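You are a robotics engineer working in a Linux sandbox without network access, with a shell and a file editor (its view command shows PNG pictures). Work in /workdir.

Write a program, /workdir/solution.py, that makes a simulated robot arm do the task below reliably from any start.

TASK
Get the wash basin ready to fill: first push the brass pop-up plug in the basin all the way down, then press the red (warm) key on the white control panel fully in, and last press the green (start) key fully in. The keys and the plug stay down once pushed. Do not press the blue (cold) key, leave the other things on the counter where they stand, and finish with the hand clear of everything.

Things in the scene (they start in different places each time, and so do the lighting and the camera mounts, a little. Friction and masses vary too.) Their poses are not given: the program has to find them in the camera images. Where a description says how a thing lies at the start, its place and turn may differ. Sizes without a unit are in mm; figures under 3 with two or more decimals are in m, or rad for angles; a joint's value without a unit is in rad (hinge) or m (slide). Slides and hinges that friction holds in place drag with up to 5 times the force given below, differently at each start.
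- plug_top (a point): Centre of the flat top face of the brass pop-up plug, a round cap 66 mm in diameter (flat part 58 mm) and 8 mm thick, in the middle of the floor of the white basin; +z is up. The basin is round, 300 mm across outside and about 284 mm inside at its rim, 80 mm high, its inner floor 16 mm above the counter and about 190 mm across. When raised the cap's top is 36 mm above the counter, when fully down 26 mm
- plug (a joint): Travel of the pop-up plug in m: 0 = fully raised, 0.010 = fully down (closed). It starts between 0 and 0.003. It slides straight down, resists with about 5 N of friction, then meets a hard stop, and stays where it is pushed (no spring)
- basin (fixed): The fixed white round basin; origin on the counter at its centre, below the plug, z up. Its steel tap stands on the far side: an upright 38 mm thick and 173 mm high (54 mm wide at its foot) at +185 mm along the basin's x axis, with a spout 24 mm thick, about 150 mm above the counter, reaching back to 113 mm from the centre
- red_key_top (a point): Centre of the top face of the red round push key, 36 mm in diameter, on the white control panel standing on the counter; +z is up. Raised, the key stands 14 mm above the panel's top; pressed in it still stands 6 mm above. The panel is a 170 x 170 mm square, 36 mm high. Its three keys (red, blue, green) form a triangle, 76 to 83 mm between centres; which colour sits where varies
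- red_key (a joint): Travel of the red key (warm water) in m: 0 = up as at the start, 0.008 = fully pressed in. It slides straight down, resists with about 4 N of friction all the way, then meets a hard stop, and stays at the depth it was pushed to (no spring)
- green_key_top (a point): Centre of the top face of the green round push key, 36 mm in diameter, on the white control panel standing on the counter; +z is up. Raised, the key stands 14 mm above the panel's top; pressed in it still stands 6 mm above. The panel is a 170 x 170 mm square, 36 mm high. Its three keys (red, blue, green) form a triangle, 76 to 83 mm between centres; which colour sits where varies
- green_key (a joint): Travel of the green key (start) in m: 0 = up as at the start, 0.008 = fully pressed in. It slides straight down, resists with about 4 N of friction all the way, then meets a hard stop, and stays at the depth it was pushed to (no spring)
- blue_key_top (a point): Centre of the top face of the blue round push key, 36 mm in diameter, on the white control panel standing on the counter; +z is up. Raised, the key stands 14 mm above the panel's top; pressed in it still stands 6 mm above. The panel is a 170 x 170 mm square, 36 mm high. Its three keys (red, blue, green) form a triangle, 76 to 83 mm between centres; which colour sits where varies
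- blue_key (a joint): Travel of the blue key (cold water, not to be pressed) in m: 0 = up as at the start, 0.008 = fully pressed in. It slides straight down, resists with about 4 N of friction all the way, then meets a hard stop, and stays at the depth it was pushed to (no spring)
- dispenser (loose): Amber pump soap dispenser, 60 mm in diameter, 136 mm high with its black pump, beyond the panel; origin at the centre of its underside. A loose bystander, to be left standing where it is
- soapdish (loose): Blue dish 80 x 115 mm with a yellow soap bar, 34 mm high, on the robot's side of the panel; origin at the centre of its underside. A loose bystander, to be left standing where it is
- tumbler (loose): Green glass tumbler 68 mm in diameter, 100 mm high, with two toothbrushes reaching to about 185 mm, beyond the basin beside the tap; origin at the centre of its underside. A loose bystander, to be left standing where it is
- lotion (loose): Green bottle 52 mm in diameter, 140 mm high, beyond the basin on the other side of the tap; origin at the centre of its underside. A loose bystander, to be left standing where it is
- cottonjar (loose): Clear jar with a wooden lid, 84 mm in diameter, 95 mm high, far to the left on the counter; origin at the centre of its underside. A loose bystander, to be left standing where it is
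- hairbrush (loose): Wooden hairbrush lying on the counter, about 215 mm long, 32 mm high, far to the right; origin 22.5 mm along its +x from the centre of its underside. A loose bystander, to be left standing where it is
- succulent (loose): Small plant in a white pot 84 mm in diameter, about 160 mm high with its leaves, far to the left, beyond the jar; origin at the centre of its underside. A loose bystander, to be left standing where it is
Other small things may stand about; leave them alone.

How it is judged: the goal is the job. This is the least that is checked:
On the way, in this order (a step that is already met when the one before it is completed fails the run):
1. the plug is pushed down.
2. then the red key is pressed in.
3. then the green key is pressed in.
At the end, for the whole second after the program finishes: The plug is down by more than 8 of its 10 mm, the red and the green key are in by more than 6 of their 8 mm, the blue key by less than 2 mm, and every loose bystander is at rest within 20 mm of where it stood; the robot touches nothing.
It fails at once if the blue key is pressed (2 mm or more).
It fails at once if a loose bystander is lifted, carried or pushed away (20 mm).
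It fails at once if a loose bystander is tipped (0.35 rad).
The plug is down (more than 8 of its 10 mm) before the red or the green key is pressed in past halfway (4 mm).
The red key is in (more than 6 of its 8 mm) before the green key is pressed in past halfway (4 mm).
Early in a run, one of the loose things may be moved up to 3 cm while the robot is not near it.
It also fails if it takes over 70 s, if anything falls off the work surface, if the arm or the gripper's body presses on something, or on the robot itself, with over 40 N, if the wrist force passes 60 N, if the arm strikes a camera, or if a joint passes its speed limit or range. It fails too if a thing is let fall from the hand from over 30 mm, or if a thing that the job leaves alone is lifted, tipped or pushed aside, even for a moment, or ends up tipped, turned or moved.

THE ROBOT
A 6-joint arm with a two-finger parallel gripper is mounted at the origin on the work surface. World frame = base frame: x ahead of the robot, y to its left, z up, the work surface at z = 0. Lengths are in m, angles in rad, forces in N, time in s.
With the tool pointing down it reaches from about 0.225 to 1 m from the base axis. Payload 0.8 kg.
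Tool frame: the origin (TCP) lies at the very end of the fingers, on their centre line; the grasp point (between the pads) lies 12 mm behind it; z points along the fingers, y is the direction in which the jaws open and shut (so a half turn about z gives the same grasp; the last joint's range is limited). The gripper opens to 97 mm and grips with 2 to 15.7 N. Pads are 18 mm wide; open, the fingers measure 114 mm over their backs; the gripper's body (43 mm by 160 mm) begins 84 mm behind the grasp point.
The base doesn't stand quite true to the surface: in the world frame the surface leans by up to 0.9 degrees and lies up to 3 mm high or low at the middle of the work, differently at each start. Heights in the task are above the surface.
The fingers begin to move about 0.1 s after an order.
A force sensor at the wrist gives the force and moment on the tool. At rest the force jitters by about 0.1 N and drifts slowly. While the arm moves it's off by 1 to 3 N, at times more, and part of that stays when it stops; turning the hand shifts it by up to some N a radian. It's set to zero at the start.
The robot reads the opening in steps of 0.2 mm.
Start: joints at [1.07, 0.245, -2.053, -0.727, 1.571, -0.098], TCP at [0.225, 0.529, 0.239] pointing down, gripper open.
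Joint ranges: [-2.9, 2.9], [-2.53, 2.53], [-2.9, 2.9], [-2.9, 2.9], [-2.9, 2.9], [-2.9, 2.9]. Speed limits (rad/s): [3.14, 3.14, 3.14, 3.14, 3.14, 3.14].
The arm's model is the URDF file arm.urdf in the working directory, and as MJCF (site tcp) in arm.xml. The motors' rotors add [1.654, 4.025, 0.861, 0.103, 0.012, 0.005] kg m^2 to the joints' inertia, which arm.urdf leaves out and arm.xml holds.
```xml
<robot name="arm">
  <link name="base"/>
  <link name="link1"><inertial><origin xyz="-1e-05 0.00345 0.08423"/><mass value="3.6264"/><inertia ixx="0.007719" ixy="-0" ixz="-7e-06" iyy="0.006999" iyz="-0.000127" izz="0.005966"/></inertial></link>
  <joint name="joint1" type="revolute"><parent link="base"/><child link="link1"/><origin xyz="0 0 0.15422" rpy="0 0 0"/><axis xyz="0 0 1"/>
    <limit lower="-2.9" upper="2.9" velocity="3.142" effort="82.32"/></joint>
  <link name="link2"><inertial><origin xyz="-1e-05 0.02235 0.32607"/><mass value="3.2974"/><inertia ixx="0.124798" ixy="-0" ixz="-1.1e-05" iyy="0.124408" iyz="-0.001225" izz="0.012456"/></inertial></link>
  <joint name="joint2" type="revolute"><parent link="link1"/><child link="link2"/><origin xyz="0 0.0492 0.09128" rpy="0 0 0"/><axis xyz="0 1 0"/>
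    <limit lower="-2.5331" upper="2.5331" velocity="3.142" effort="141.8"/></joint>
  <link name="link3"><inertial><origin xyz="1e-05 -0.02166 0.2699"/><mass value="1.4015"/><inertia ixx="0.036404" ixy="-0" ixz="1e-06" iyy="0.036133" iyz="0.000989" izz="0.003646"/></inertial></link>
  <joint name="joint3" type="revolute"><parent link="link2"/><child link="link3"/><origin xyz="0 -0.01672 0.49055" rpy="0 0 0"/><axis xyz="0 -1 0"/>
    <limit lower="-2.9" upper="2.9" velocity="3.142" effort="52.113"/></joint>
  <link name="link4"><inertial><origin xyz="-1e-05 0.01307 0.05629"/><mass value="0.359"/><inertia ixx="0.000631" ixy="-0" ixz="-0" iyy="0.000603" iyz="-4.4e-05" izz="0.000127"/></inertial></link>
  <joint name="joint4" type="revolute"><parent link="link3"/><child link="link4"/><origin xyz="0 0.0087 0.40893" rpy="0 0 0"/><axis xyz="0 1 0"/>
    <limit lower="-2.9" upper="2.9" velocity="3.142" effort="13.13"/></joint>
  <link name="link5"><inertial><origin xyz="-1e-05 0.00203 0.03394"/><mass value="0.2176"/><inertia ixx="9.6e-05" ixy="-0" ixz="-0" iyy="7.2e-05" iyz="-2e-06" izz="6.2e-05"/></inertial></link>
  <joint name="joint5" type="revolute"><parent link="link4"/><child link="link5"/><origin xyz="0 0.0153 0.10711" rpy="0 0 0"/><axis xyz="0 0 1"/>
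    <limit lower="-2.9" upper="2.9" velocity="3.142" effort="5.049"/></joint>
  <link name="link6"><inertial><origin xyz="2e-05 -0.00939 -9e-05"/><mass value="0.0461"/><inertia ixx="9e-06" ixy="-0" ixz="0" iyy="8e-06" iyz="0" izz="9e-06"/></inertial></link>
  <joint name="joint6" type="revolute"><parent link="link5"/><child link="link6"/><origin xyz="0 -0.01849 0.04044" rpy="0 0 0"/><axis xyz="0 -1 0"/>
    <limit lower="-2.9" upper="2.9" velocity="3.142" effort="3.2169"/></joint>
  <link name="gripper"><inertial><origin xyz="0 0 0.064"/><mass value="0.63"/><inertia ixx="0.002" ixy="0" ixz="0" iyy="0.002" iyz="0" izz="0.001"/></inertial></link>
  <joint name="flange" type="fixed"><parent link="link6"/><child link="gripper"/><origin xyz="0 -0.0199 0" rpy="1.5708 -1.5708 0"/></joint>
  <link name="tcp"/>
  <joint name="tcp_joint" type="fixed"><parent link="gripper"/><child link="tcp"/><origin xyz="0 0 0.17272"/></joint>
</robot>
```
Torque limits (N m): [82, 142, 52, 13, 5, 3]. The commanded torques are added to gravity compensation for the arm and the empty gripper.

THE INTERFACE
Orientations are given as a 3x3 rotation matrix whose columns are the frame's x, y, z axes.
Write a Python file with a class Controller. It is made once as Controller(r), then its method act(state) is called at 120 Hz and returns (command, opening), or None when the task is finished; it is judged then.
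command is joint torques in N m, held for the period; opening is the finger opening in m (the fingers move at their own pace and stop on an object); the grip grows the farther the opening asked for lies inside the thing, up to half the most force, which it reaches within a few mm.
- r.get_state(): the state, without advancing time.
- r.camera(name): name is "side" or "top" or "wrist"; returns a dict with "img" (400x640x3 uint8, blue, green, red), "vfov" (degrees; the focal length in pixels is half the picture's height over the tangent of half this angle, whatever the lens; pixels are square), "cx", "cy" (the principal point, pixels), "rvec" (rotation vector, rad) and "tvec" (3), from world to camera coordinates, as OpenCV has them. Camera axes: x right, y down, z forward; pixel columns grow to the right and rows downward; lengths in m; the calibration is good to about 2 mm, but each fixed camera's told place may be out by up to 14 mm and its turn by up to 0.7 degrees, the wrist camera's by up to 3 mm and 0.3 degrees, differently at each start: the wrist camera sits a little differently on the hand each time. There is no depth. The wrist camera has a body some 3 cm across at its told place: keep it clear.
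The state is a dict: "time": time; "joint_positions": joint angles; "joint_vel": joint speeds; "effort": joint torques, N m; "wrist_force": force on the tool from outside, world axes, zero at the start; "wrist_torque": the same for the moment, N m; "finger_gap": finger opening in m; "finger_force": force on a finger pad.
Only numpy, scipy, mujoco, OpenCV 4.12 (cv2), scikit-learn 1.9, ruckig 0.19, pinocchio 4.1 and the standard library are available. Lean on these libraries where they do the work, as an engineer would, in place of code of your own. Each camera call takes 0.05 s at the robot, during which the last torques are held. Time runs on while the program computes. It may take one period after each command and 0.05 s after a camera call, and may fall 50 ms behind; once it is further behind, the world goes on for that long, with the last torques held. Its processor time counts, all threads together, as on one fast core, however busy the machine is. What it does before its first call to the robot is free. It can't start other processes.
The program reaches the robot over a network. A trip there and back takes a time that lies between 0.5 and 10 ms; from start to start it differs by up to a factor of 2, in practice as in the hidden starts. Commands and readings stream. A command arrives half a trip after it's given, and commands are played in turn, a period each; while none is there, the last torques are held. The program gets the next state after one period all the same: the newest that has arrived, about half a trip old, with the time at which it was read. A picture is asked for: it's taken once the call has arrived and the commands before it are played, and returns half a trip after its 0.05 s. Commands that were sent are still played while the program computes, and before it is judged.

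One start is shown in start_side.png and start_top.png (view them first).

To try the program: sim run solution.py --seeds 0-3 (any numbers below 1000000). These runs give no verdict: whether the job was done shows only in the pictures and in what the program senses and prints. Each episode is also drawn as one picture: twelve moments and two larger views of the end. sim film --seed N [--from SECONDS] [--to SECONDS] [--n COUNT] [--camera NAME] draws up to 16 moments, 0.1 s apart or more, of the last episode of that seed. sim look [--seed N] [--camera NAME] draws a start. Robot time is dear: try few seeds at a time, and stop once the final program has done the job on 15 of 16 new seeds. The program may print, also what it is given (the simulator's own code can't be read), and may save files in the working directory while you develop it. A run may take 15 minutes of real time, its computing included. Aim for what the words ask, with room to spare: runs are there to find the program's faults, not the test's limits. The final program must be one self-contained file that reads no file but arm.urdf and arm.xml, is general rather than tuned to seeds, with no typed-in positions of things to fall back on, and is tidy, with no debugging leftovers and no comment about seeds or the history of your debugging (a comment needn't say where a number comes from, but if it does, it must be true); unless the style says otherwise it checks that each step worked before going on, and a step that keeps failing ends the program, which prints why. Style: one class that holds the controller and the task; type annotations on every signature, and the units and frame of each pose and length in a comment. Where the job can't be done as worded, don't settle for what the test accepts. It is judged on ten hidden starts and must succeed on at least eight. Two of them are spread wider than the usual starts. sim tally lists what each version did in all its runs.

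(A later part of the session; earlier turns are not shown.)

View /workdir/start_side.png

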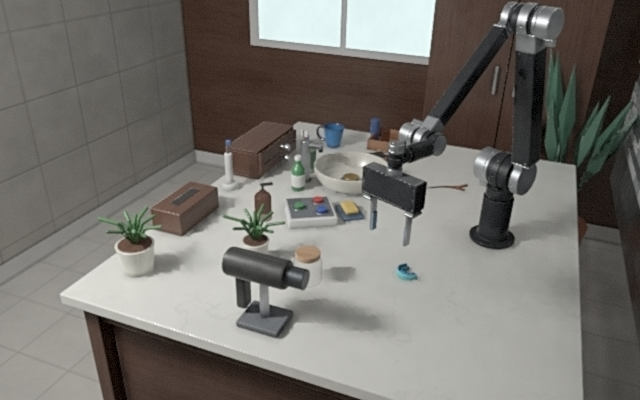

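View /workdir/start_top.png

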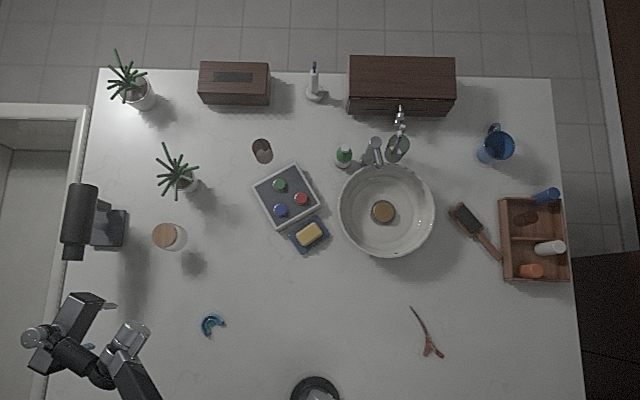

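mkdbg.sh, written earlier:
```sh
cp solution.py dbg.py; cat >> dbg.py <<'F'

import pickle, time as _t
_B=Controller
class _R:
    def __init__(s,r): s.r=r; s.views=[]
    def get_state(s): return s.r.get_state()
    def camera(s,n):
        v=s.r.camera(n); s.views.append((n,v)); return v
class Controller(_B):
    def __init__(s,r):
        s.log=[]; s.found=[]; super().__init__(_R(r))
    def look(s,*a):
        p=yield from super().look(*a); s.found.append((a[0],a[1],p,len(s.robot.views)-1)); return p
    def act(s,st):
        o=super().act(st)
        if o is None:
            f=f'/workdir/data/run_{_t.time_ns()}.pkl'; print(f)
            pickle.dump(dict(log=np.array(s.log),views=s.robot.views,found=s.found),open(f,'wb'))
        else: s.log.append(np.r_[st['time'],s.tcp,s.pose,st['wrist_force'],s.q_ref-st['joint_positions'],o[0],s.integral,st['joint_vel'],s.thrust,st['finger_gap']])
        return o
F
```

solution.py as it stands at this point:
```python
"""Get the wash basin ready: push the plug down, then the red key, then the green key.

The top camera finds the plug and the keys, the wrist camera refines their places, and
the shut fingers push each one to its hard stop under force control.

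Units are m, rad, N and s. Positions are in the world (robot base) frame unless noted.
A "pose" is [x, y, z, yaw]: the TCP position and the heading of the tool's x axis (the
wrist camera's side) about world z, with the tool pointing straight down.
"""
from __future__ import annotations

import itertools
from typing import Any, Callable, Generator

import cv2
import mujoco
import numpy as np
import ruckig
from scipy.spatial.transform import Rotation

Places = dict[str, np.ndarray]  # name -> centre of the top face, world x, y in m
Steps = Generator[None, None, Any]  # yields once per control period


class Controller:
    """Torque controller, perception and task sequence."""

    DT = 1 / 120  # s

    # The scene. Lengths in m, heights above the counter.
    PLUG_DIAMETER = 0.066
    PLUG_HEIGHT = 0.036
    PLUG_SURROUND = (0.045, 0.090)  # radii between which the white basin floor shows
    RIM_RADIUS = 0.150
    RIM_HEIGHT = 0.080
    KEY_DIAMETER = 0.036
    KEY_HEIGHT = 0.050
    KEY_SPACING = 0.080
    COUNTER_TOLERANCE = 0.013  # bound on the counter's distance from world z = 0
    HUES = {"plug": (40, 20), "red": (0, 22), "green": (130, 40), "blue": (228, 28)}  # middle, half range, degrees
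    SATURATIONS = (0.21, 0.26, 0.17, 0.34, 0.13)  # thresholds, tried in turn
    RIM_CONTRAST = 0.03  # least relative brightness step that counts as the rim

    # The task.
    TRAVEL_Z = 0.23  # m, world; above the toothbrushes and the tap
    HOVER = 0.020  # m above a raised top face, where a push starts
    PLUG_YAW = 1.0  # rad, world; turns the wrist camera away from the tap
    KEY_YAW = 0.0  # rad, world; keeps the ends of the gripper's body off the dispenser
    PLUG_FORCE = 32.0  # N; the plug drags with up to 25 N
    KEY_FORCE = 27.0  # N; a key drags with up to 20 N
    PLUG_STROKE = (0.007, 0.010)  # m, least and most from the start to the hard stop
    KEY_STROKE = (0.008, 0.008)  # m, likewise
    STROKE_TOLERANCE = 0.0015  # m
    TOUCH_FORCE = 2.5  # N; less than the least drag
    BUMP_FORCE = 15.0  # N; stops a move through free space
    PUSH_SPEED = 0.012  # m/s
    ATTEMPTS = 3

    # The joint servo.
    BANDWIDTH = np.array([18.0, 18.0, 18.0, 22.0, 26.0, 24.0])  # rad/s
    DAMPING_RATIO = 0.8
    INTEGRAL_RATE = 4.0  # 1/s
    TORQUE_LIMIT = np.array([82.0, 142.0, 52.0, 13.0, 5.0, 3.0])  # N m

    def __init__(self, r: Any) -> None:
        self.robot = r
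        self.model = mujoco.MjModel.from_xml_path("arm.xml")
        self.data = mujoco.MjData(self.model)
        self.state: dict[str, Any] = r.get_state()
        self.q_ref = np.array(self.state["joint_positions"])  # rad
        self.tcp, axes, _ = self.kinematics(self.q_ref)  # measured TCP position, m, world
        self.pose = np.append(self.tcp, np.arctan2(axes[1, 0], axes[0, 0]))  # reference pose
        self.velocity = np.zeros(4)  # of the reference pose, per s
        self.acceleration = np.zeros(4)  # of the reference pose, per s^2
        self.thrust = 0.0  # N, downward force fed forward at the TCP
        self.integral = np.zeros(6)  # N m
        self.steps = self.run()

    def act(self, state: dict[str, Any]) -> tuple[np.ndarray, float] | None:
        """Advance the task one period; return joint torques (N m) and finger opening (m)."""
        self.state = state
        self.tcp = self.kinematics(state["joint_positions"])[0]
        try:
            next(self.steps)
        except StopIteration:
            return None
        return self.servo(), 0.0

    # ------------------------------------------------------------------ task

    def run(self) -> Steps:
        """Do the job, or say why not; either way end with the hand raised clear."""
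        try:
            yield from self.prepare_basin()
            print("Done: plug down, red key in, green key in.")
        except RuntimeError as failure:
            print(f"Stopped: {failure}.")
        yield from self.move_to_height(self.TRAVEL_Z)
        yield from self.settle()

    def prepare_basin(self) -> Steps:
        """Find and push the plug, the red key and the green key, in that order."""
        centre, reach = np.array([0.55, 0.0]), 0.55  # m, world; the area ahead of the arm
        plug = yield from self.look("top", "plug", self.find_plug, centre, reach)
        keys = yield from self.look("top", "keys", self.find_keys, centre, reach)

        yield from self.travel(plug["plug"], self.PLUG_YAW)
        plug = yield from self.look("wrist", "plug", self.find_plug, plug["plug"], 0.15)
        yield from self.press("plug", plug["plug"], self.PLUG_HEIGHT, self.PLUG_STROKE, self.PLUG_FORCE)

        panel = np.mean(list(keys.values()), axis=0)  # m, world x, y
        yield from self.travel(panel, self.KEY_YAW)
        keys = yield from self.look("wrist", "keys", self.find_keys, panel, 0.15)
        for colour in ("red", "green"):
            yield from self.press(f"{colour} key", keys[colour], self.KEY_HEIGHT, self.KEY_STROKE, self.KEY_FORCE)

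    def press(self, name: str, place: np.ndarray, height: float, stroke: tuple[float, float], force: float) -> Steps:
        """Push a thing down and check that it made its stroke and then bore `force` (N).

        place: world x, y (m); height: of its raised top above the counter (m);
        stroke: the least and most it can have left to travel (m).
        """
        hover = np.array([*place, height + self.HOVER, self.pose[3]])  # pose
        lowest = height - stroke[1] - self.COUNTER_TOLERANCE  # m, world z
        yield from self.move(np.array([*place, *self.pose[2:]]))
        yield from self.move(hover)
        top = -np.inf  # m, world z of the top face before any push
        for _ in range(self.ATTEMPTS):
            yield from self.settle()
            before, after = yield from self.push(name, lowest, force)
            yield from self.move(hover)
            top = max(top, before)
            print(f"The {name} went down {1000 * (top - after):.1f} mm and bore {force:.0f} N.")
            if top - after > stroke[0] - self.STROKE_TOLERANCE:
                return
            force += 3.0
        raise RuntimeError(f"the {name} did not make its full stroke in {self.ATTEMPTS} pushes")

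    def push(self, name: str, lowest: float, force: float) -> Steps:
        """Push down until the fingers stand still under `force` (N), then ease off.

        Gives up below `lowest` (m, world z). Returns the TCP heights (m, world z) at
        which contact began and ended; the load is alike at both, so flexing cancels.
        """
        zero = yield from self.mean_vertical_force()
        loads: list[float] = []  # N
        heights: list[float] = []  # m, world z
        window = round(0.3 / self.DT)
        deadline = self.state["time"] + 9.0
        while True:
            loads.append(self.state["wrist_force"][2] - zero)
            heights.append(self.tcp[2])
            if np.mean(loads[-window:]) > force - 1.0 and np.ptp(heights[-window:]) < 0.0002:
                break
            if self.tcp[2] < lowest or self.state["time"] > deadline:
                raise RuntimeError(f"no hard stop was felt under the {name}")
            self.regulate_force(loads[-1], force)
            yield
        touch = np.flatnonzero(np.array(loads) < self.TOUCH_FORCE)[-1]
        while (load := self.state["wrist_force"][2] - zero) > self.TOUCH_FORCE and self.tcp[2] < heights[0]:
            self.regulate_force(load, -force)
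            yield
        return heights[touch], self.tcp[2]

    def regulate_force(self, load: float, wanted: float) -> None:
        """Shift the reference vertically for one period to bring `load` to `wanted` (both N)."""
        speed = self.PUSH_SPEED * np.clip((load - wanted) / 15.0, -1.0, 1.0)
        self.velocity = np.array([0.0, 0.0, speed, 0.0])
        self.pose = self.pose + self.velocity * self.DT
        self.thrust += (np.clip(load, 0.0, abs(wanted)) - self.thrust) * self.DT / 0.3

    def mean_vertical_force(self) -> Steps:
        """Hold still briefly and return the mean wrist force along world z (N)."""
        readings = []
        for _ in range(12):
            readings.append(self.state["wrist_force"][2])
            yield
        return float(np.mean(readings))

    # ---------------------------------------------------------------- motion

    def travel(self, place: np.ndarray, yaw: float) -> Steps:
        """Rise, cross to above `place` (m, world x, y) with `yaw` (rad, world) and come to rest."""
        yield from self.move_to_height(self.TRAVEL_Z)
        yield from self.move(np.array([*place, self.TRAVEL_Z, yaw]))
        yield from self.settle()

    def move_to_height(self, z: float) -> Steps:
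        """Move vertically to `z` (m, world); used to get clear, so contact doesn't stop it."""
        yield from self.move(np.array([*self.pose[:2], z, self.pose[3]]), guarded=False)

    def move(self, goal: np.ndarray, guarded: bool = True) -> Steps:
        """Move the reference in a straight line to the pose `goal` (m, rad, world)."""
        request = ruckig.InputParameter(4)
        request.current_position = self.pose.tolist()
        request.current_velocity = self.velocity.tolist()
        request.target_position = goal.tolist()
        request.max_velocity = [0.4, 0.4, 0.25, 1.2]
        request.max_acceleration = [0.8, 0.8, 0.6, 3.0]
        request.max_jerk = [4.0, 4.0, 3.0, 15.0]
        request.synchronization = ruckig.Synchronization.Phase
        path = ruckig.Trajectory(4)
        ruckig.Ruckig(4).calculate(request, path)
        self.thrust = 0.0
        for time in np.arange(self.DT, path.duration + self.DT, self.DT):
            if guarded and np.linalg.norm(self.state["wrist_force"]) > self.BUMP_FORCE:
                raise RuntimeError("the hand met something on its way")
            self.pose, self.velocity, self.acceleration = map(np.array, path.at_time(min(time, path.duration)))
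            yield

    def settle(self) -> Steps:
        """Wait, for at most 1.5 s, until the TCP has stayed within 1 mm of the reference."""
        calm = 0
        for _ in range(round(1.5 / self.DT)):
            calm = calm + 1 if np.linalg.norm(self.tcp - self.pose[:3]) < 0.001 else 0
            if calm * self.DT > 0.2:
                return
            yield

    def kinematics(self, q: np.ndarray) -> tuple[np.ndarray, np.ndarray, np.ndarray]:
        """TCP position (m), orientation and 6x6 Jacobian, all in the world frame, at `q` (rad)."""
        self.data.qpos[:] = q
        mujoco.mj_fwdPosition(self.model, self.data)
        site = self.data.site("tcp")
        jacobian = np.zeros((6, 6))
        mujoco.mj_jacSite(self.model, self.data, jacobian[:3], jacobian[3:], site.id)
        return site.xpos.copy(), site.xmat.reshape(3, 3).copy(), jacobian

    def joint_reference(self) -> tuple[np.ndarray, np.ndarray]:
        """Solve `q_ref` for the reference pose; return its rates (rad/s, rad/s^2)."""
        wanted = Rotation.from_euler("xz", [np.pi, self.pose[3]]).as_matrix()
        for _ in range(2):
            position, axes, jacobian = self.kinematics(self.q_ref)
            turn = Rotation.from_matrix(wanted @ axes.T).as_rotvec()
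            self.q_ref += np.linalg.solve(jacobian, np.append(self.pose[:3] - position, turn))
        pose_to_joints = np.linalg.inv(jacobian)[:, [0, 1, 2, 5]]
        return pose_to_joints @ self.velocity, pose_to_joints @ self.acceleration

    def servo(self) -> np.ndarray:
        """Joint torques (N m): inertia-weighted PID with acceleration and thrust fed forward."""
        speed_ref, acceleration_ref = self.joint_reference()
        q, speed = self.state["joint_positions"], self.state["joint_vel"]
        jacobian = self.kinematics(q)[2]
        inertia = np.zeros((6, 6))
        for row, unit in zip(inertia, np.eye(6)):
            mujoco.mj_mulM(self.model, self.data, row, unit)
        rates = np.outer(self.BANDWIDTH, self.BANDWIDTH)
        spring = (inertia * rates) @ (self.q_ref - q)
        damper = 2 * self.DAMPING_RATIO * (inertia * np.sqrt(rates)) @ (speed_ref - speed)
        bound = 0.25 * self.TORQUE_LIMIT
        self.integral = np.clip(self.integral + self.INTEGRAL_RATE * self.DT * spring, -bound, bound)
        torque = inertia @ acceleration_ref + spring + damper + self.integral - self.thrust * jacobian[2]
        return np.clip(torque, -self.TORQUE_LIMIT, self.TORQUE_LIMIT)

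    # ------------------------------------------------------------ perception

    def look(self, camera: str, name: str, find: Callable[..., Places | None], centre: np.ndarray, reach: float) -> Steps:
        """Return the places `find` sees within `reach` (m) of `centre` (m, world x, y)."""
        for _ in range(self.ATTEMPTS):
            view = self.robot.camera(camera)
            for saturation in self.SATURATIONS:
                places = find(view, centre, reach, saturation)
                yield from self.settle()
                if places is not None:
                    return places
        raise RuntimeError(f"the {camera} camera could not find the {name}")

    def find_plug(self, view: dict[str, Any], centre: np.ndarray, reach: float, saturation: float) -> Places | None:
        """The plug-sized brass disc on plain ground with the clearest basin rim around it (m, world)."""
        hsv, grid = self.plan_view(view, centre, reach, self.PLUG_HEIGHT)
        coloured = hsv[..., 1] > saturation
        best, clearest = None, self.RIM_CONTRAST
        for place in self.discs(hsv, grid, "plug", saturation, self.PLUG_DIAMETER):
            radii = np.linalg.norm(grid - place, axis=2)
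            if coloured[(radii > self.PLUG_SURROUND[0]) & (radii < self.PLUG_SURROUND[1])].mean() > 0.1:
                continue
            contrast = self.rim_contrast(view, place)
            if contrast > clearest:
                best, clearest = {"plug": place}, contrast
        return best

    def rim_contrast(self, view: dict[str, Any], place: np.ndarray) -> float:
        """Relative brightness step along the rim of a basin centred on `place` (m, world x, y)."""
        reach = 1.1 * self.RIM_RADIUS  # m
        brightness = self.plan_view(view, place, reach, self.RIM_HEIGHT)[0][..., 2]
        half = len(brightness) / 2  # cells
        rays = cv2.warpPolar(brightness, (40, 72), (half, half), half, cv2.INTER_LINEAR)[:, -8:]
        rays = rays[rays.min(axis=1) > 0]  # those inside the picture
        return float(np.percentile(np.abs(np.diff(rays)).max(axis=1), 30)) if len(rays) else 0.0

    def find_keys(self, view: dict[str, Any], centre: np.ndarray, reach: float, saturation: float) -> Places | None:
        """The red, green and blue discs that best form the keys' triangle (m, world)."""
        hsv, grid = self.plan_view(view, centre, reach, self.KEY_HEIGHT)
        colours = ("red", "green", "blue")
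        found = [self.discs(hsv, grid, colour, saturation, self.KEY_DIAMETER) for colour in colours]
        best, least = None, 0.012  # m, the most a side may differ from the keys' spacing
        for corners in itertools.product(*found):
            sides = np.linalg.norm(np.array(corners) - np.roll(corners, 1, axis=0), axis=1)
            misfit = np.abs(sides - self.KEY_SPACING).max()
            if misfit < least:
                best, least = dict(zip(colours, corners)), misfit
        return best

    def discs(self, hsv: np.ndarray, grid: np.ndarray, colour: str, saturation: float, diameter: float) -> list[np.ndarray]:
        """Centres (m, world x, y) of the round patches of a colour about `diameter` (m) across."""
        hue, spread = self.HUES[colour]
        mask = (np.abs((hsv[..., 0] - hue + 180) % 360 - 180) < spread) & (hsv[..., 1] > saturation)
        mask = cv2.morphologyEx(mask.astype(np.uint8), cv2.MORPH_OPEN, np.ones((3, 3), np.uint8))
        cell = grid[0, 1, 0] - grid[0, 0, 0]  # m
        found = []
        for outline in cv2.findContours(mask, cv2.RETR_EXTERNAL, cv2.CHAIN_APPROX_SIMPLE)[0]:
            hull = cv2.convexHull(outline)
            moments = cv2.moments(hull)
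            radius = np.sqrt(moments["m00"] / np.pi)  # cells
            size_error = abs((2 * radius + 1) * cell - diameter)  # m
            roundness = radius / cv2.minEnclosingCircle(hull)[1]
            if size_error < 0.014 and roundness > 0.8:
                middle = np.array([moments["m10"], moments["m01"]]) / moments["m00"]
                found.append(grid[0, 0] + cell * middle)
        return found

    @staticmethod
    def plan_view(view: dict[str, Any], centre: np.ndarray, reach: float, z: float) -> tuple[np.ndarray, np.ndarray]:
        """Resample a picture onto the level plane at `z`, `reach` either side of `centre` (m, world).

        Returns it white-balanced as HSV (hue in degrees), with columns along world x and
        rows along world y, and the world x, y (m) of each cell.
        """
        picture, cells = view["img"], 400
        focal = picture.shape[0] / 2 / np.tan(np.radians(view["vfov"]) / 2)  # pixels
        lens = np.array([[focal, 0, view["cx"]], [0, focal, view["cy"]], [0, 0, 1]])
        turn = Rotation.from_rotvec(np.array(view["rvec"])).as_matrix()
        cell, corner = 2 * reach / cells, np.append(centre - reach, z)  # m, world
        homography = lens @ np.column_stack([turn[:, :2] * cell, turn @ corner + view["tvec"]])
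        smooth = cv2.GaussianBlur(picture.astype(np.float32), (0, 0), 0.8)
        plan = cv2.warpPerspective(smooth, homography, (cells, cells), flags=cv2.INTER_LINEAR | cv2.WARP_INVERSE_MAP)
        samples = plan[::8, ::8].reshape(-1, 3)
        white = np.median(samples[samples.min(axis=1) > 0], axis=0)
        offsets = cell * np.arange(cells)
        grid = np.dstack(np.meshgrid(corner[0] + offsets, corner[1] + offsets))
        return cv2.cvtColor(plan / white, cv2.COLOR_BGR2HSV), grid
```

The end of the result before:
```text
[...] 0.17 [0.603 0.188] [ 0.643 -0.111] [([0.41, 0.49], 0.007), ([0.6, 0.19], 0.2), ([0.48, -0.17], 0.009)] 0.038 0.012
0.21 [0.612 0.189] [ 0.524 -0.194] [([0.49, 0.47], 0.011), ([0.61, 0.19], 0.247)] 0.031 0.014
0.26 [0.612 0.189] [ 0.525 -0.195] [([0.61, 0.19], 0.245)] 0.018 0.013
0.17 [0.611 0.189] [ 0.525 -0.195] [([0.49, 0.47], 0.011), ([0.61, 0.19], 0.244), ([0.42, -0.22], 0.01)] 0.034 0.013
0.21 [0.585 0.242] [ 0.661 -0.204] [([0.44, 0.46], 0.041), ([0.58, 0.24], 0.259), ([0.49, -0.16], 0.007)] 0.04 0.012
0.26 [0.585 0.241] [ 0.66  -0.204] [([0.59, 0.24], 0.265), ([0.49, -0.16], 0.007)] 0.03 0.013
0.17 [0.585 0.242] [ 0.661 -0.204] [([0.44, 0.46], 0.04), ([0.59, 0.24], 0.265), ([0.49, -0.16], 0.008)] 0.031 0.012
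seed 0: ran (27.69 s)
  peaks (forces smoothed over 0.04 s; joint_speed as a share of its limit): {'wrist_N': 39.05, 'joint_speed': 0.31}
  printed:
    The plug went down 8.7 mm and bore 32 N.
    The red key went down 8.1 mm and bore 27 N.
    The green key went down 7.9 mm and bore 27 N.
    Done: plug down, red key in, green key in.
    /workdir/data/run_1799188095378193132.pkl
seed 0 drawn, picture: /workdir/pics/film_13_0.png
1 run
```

```bash
cd /workdir; cat > p.py <<'E'
import pickle,glob,sys,numpy as np,cv2
from solution import Controller as C
f=sys.argv[1] if len(sys.argv)>1 else sorted(glob.glob('data/run*'))[-1]
d=pickle.load(open(f,'rb'));L=d['log'];t=L[:,0]
P=[('z mm',np.clip(L[:,[3,6]],0,.075)*1e3),('err mm',(L[:,1:4]-L[:,4:7])*1e3),('F',L[:,8:11]),('qerr mrad',L[:,11:17]*1e3),('integ',L[:,23:29]),('qd',L[:,29:35])]
cols=[(0,0,255),(0,160,0),(255,0,0),(0,160,220),(200,0,200),(0,0,0)];O=[]
for n,Y in P:
    im=np.full((200,1600,3),255,np.uint8);lo,hi=Y.min(),Y.max()
    for s in range(int(t[-1])+1): cv2.line(im,(int(s/t[-1]*1599),0),(int(s/t[-1]*1599),200),(225,)*3)
    y0=int(195+lo/(hi-lo)*190);cv2.line(im,(0,y0),(1600,y0),(200,)*3)
    for y,c in zip(Y.T,cols): cv2.polylines(im,[np.c_[t/t[-1]*1599,195-(y-lo)/(hi-lo)*190].astype(np.int32)],False,c)
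    cv2.putText(im,f'{n} {lo:.1f}..{hi:.1f}',(5,15),0,.5,(0,0,0));im[-1]=0;O.append(im)
cv2.imwrite('m.png',np.vstack(O))
E
cat > w.py <<'E'
import pickle,glob,sys,numpy as np,cv2
from solution import Controller as C
c=C.__new__(C);O=[]
for f in sorted(glob.glob('data/run*'))[-int(sys.argv[1]):]:
    d=pickle.load(open(f,'rb'))
    for cam,n,p,i in d['found']:
        if cam!='wrist':continue
        v=d['views'][i][1];im=v['img'].copy();F=200/np.tan(np.radians(v['vfov'])/2);K=np.array([[F,0,v['cx']],[0,F,v['cy']],[0,0,1]])
        ctr=np.mean(list(p.values()),0)
        print(n,[int((c.find_plug if n=='plug' else c.find_keys)(v,ctr,.15,s) is not None) for s in C.SATURATIONS],round(c.rim_contrast(v,ctr),3) if n=='plug' else '',end=' | ')
        for x in p.values():
            u=cv2.projectPoints(np.array([[*x,.036 if n=='plug' else .05]]),np.array(v['rvec']),np.array(v['tvec']),K,None)[0].ravel();cv2.drawMarker(im,tuple(int(a) for a in u),(255,255,255),0,12)
        O.append(im)
    print()
if len(O)>4: O=[cv2.resize(o,(400,250),interpolation=cv2.INTER_AREA) for o in O];w=4
else:w=2
while len(O)%w:O.append(O[0]*0)
cv2.imwrite('m2.png',np.vstack([np.hstack(O[i:i+w]) for i in range(0,len(O),w)]))
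E
python p.py; python w.py 1
```

View /workdir/m.png

View /workdir/m2.png

View /workdir/pics/film_13_0.png

```text
plug [1, 1, 1, 1, 1] 0.24 | keys [1, 1, 1, 1, 1]  |
```

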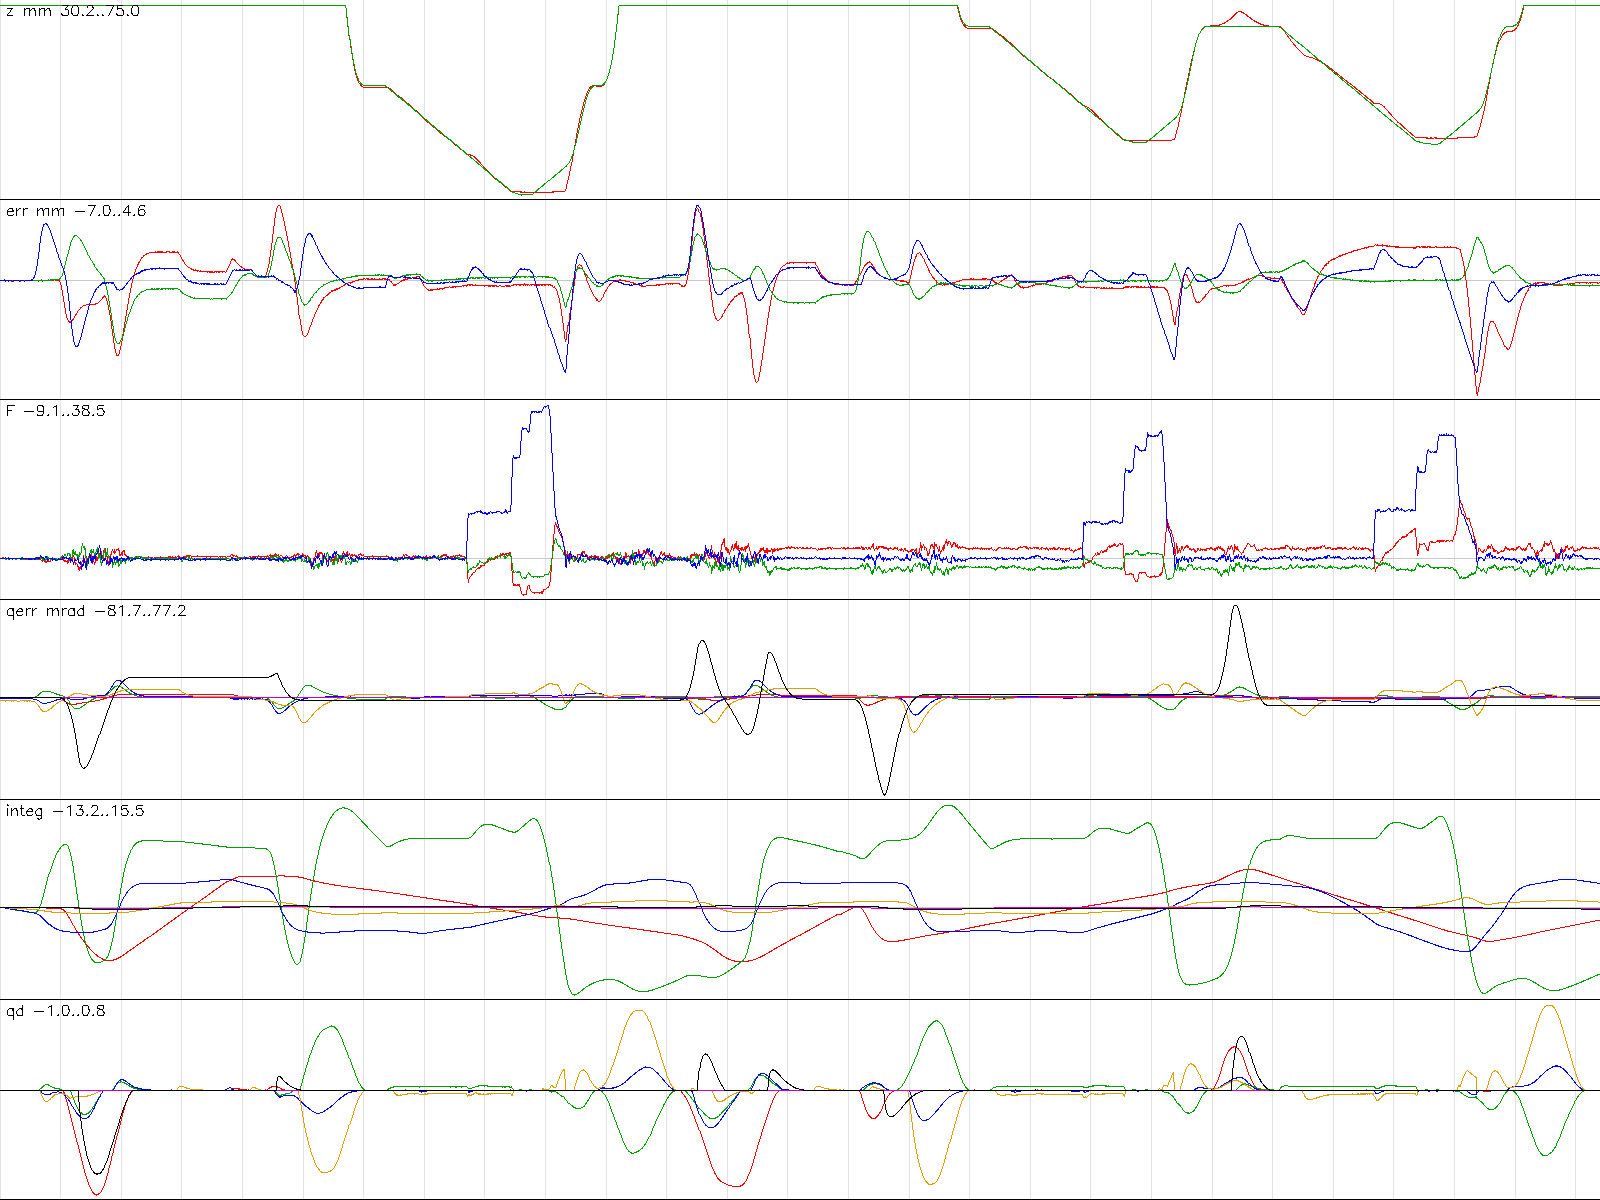

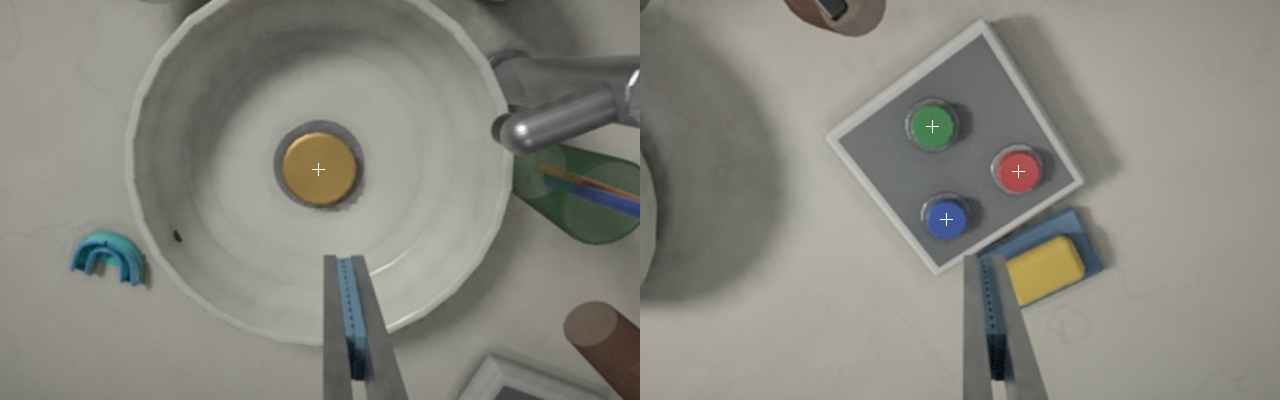

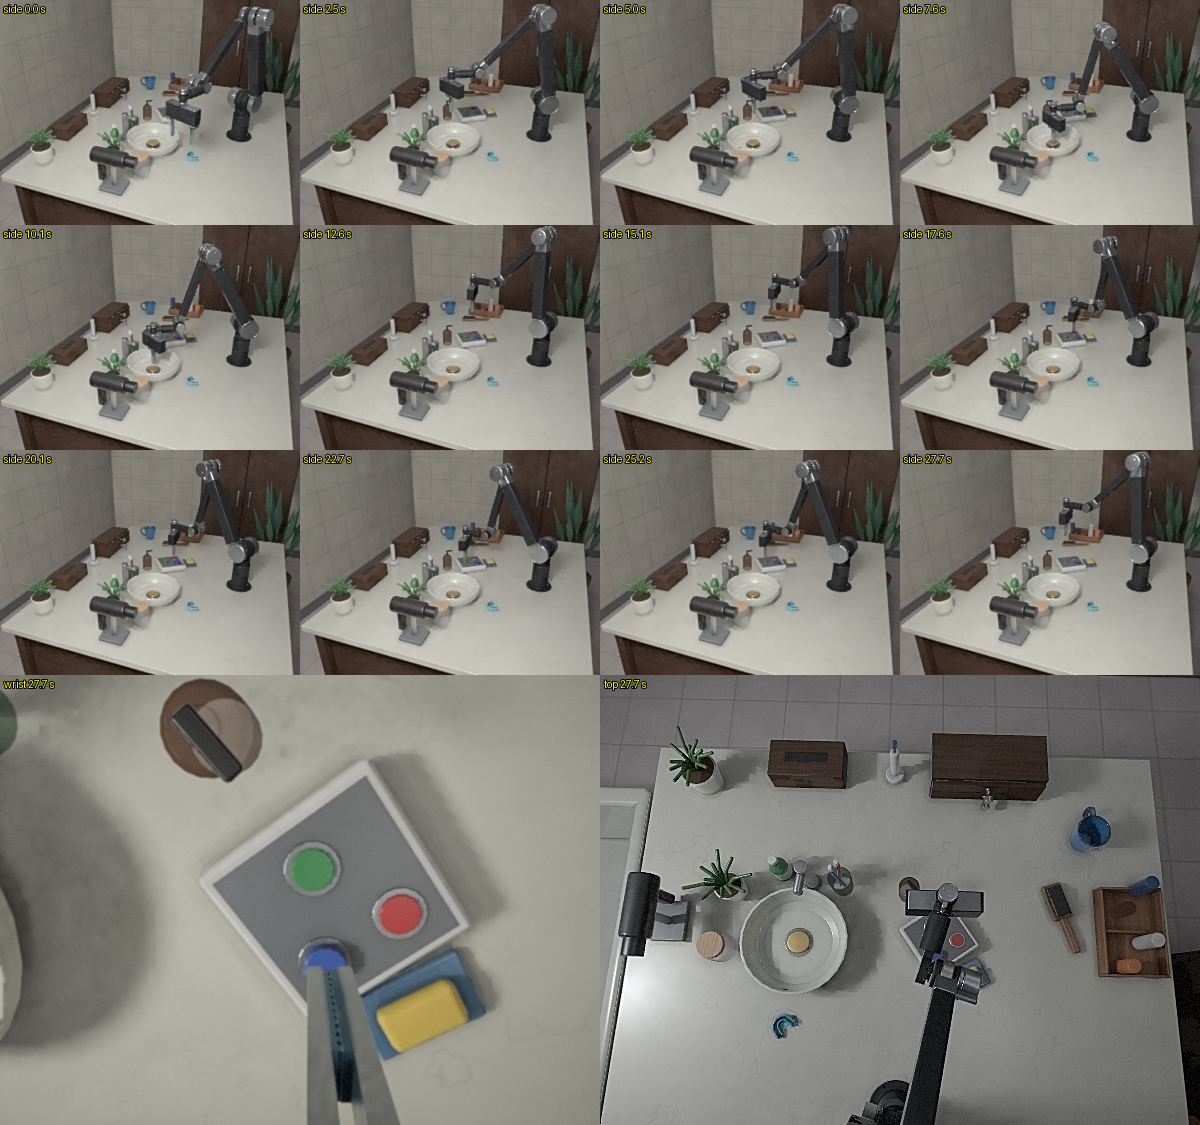

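```bash
cd /workdir; cat > fr.py <<'E'
import pickle,glob,numpy as np
for f in sorted(glob.glob('data/run*'))[-3:]:
    L=pickle.load(open(f,'rb'))['log'];free=abs(L[:,10])<3
    print([(round(float(np.median(L[free&(L[:,29+j]>.03),23+j])),2),round(float(np.median(L[free&(L[:,29+j]<-.03),23+j])),2)) for j in (0,1,2,3,5)], abs(L[:,15]).max(), np.diff(L[:,0]).max())
E
python fr.py
```

```text
[(5.04, -6.48), (10.37, -11.42), (3.71, -3.6), (0.86, -0.86), (0.22, -0.24)] 0.0003913033099249841 0.058400000000000674
```

```bash
cd /workdir; python - <<'E'
s=open('solution.py').read()
def R(a,b):
    global s
    assert a in s,a
    s=s.replace(a,b)
R("        self.thrust = 0.0  # N, downward force fed forward at the TCP\n","")
R("        self.thrust += (np.clip(load, 0.0, abs(wanted)) - self.thrust) * self.DT / 0.3\n","")
R("        self.thrust = 0.0\n","")
R("acceleration and thrust fed","acceleration and friction fed")
R("        jacobian = self.kinematics(q)[2]\n        inertia = np.zeros((6, 6))\n        for row, unit in zip(inertia, np.eye(6)):\n            mujoco.mj_mulM(self.model, self.data, row, unit)\n","        inertia = self.inertia(q)\n")
R("    def joint_reference",'''    def inertia(self, q: np.ndarray) -> np.ndarray:
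        """Joint-space inertia matrix (kg m^2) at `q` (rad)."""
        self.data.qpos[:] = q
        mujoco.mj_fwdPosition(self.model, self.data)
        matrix = np.zeros((6, 6))
        for row, unit in zip(matrix, np.eye(6)):
            mujoco.mj_mulM(self.model, self.data, row, unit)
        return matrix

    def joint_reference''')
R("        torque = inertia @ acceleration_ref + spring + damper + self.integral - self.thrust * jacobian[2]","        friction = self.FRICTION * np.tanh(speed_ref / 0.02)\n        torque = inertia @ acceleration_ref + friction + spring + damper + self.integral")
R("    TORQUE_LIMIT =","    FRICTION = np.array([3.5, 7.0, 2.4, 0.55, 0.15, 0.15])  # N m fed forward; the integral does the rest\n    TORQUE_LIMIT =")
R("RIM_CONTRAST = 0.03","RIM_CONTRAST = 0.06")
R("PUSH_SPEED = 0.012","PUSH_SPEED = 0.010")
R("(load - wanted) / 15.0","(load - wanted) / 20.0")
R("HOVER = 0.020","HOVER = 0.022")
R("within 1 mm of","within 1.5 mm of");R("self.pose[:3]) < 0.001 else","self.pose[:3]) < 0.0015 else")
open('solution.py','w').write(s)
E
sed -i 's/s.thrust,/0,/' mkdbg.sh; sh mkdbg.sh; sim run dbg.py --seeds 1-3; python p.py; python w.py 3; python fr.py
```

View /workdir/m.png

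View /workdir/m2.png

```text
seed 1: ran (30.57 s)
  peaks (forces smoothed over 0.04 s; joint_speed as a share of its limit): {'wrist_N': 37.63, 'joint_speed': 0.62}
  printed:
    The plug went down 7.9 mm and bore 32 N.
    The red key went down 8.1 mm and bore 27 N.
    The green key went down 8.0 mm and bore 27 N.
    Done: plug down, red key in, green key in.
    /workdir/data/run_1799188146653461629.pkl
seed 2: ran (30.62 s)
  peaks (forces smoothed over 0.04 s; joint_speed as a share of its limit): {'wrist_N': 36.98, 'joint_speed': 0.66}
  printed:
    The plug went down 9.6 mm and bore 32 N.
    The red key went down 8.1 mm and bore 27 N.
    The green key went down 8.1 mm and bore 27 N.
    Done: plug down, red key in, green key in.
    /workdir/data/run_1799188146790752790.pkl
seed 3: ran (31.96 s)
  peaks (forces smoothed over 0.04 s; joint_speed as a share of its limit): {'wrist_N': 36.86, 'joint_speed': 0.59}
  printed:
    The plug went down 9.6 mm and bore 32 N.
    The red key went down 8.1 mm and bore 27 N.
    The green key went down 8.0 mm and bore 27 N.
    Done: plug down, red key in, green key in.
    /workdir/data/run_1799188147382089709.pkl
seed 1 drawn, picture: /workdir/pics/film_16_1.png
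seed 2 drawn, picture: /workdir/pics/film_16_2.png
seed 3 drawn, picture: /workdir/pics/film_16_3.png
3 run
plug [1, 1, 1, 1, 1] 0.176 | keys [1, 1, 1, 1, 1]  | 
plug [1, 1, 1, 1, 1] 0.208 | keys [1, 1, 1, 1, 1]  | 
plug [1, 1, 1, 1, 1] 0.188 | keys [1, 1, 1, 1, 1]  | 
[(2.57, -2.93), (5.03, -4.37), (1.81, -1.28), (0.42, -0.35), (0.25, -0.17)] 0.0004965086672117369 0.06670000000000087
[(3.05, -2.93), (5.08, -4.4), (1.78, -1.42), (0.42, -0.35), (0.28, -0.17)] 0.0004426023064949547 0.06659999999999977
[(1.93, -2.74), (3.87, -4.21), (1.76, -1.34), (0.48, -0.33), (0.23, -0.16)] 0.00041093505415945586 0.06660000000000021
```

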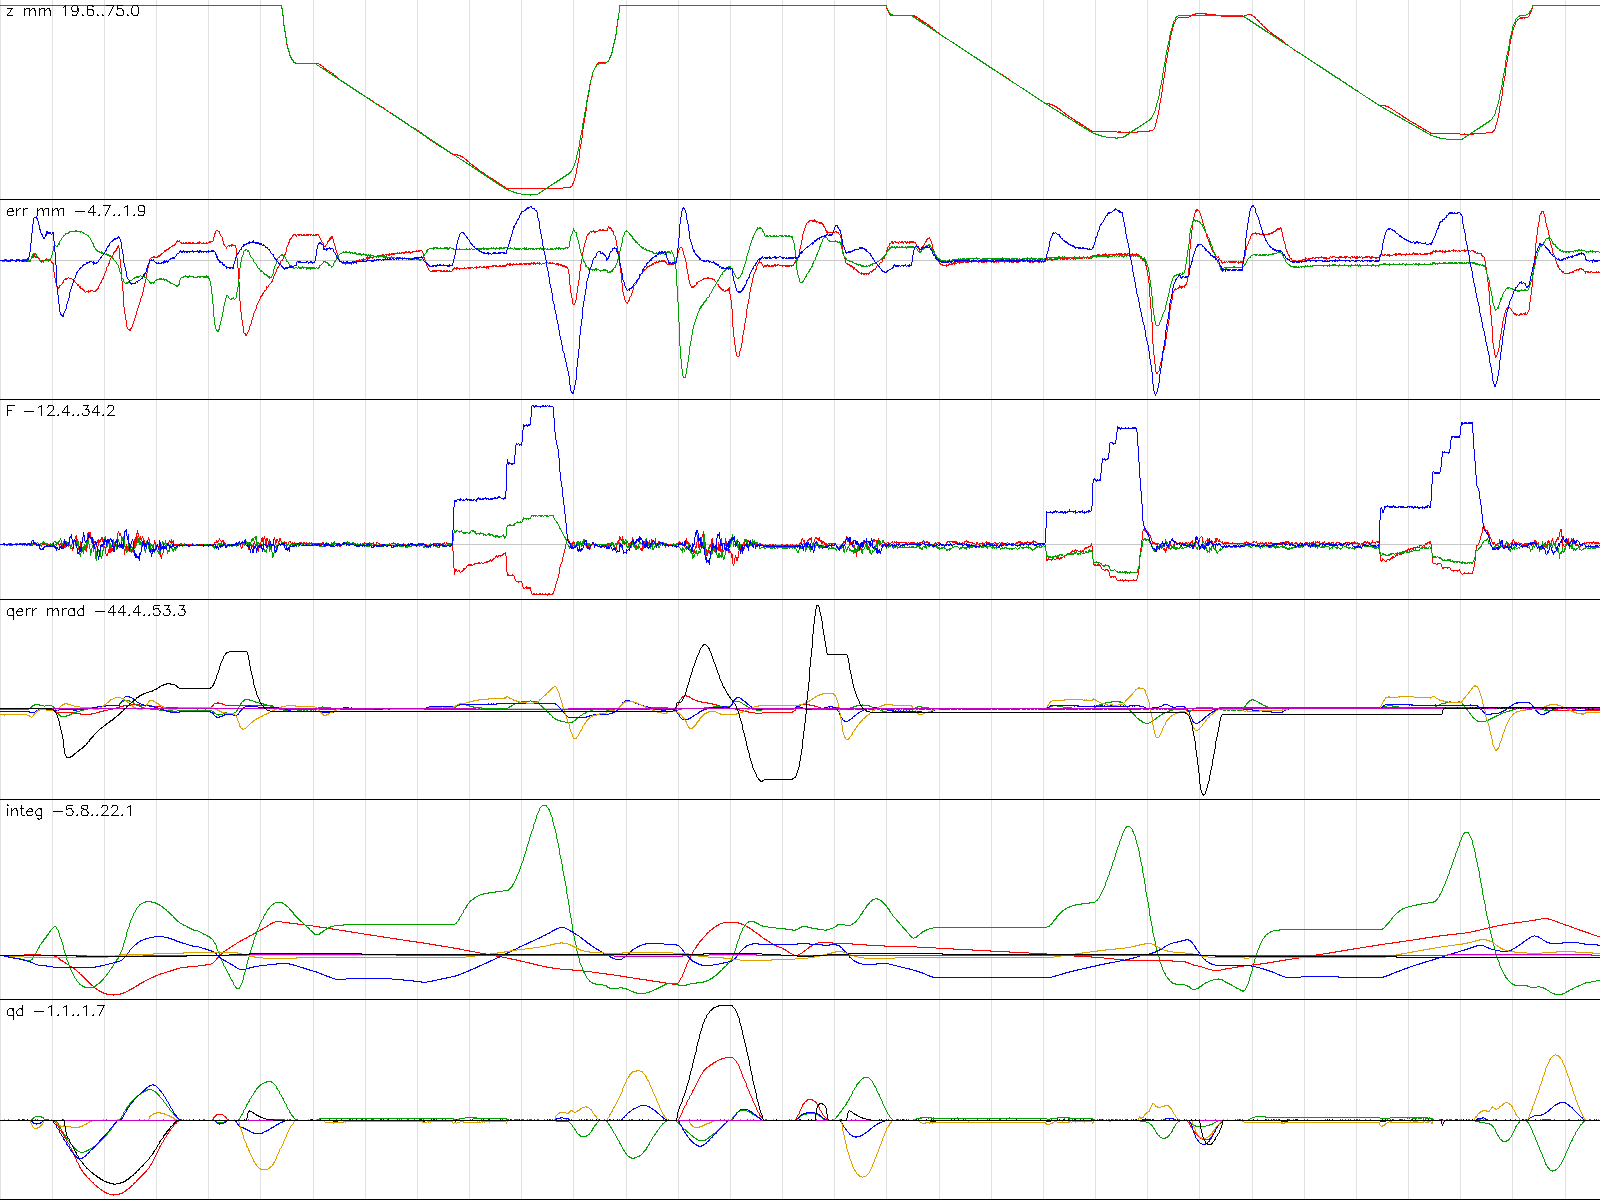

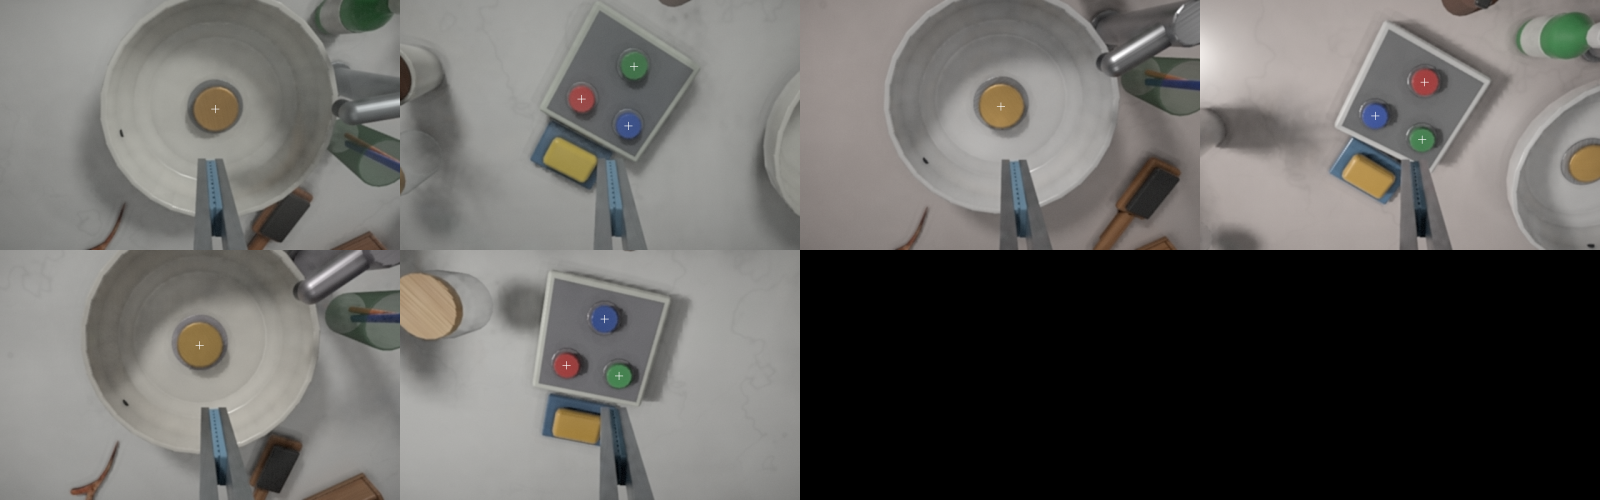

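```bash
cd /workdir; python - <<'E'
s=open('solution.py').read()
def R(a,b):
    global s
    assert a in s,a
    s=s.replace(a,b)
R("self.travel(panel, self.KEY_YAW)","self.travel(panel - [self.STAND_BACK, 0.0], self.KEY_YAW)")
R("    PLUG_FORCE =","    STAND_BACK = 0.030  # m along world x, so that the fingers hide no key from the wrist camera\n    PLUG_FORCE =")
R("[0.4, 0.4, 0.25, 1.2]","[0.3, 0.3, 0.2, 0.7]")
open('solution.py','w').write(s)
E
sim film --seed 2 --from 8 --to 29 --n 16 --camera wrist;  sim film --seed 2 --from 9.5 --to 27.5 --n 4 --camera top
```

```text
picture: /workdir/pics/part_0_2.png
picture: /workdir/pics/part_1_2.png
```

View /workdir/pics/part_0_2.png

View /workdir/pics/part_1_2.png

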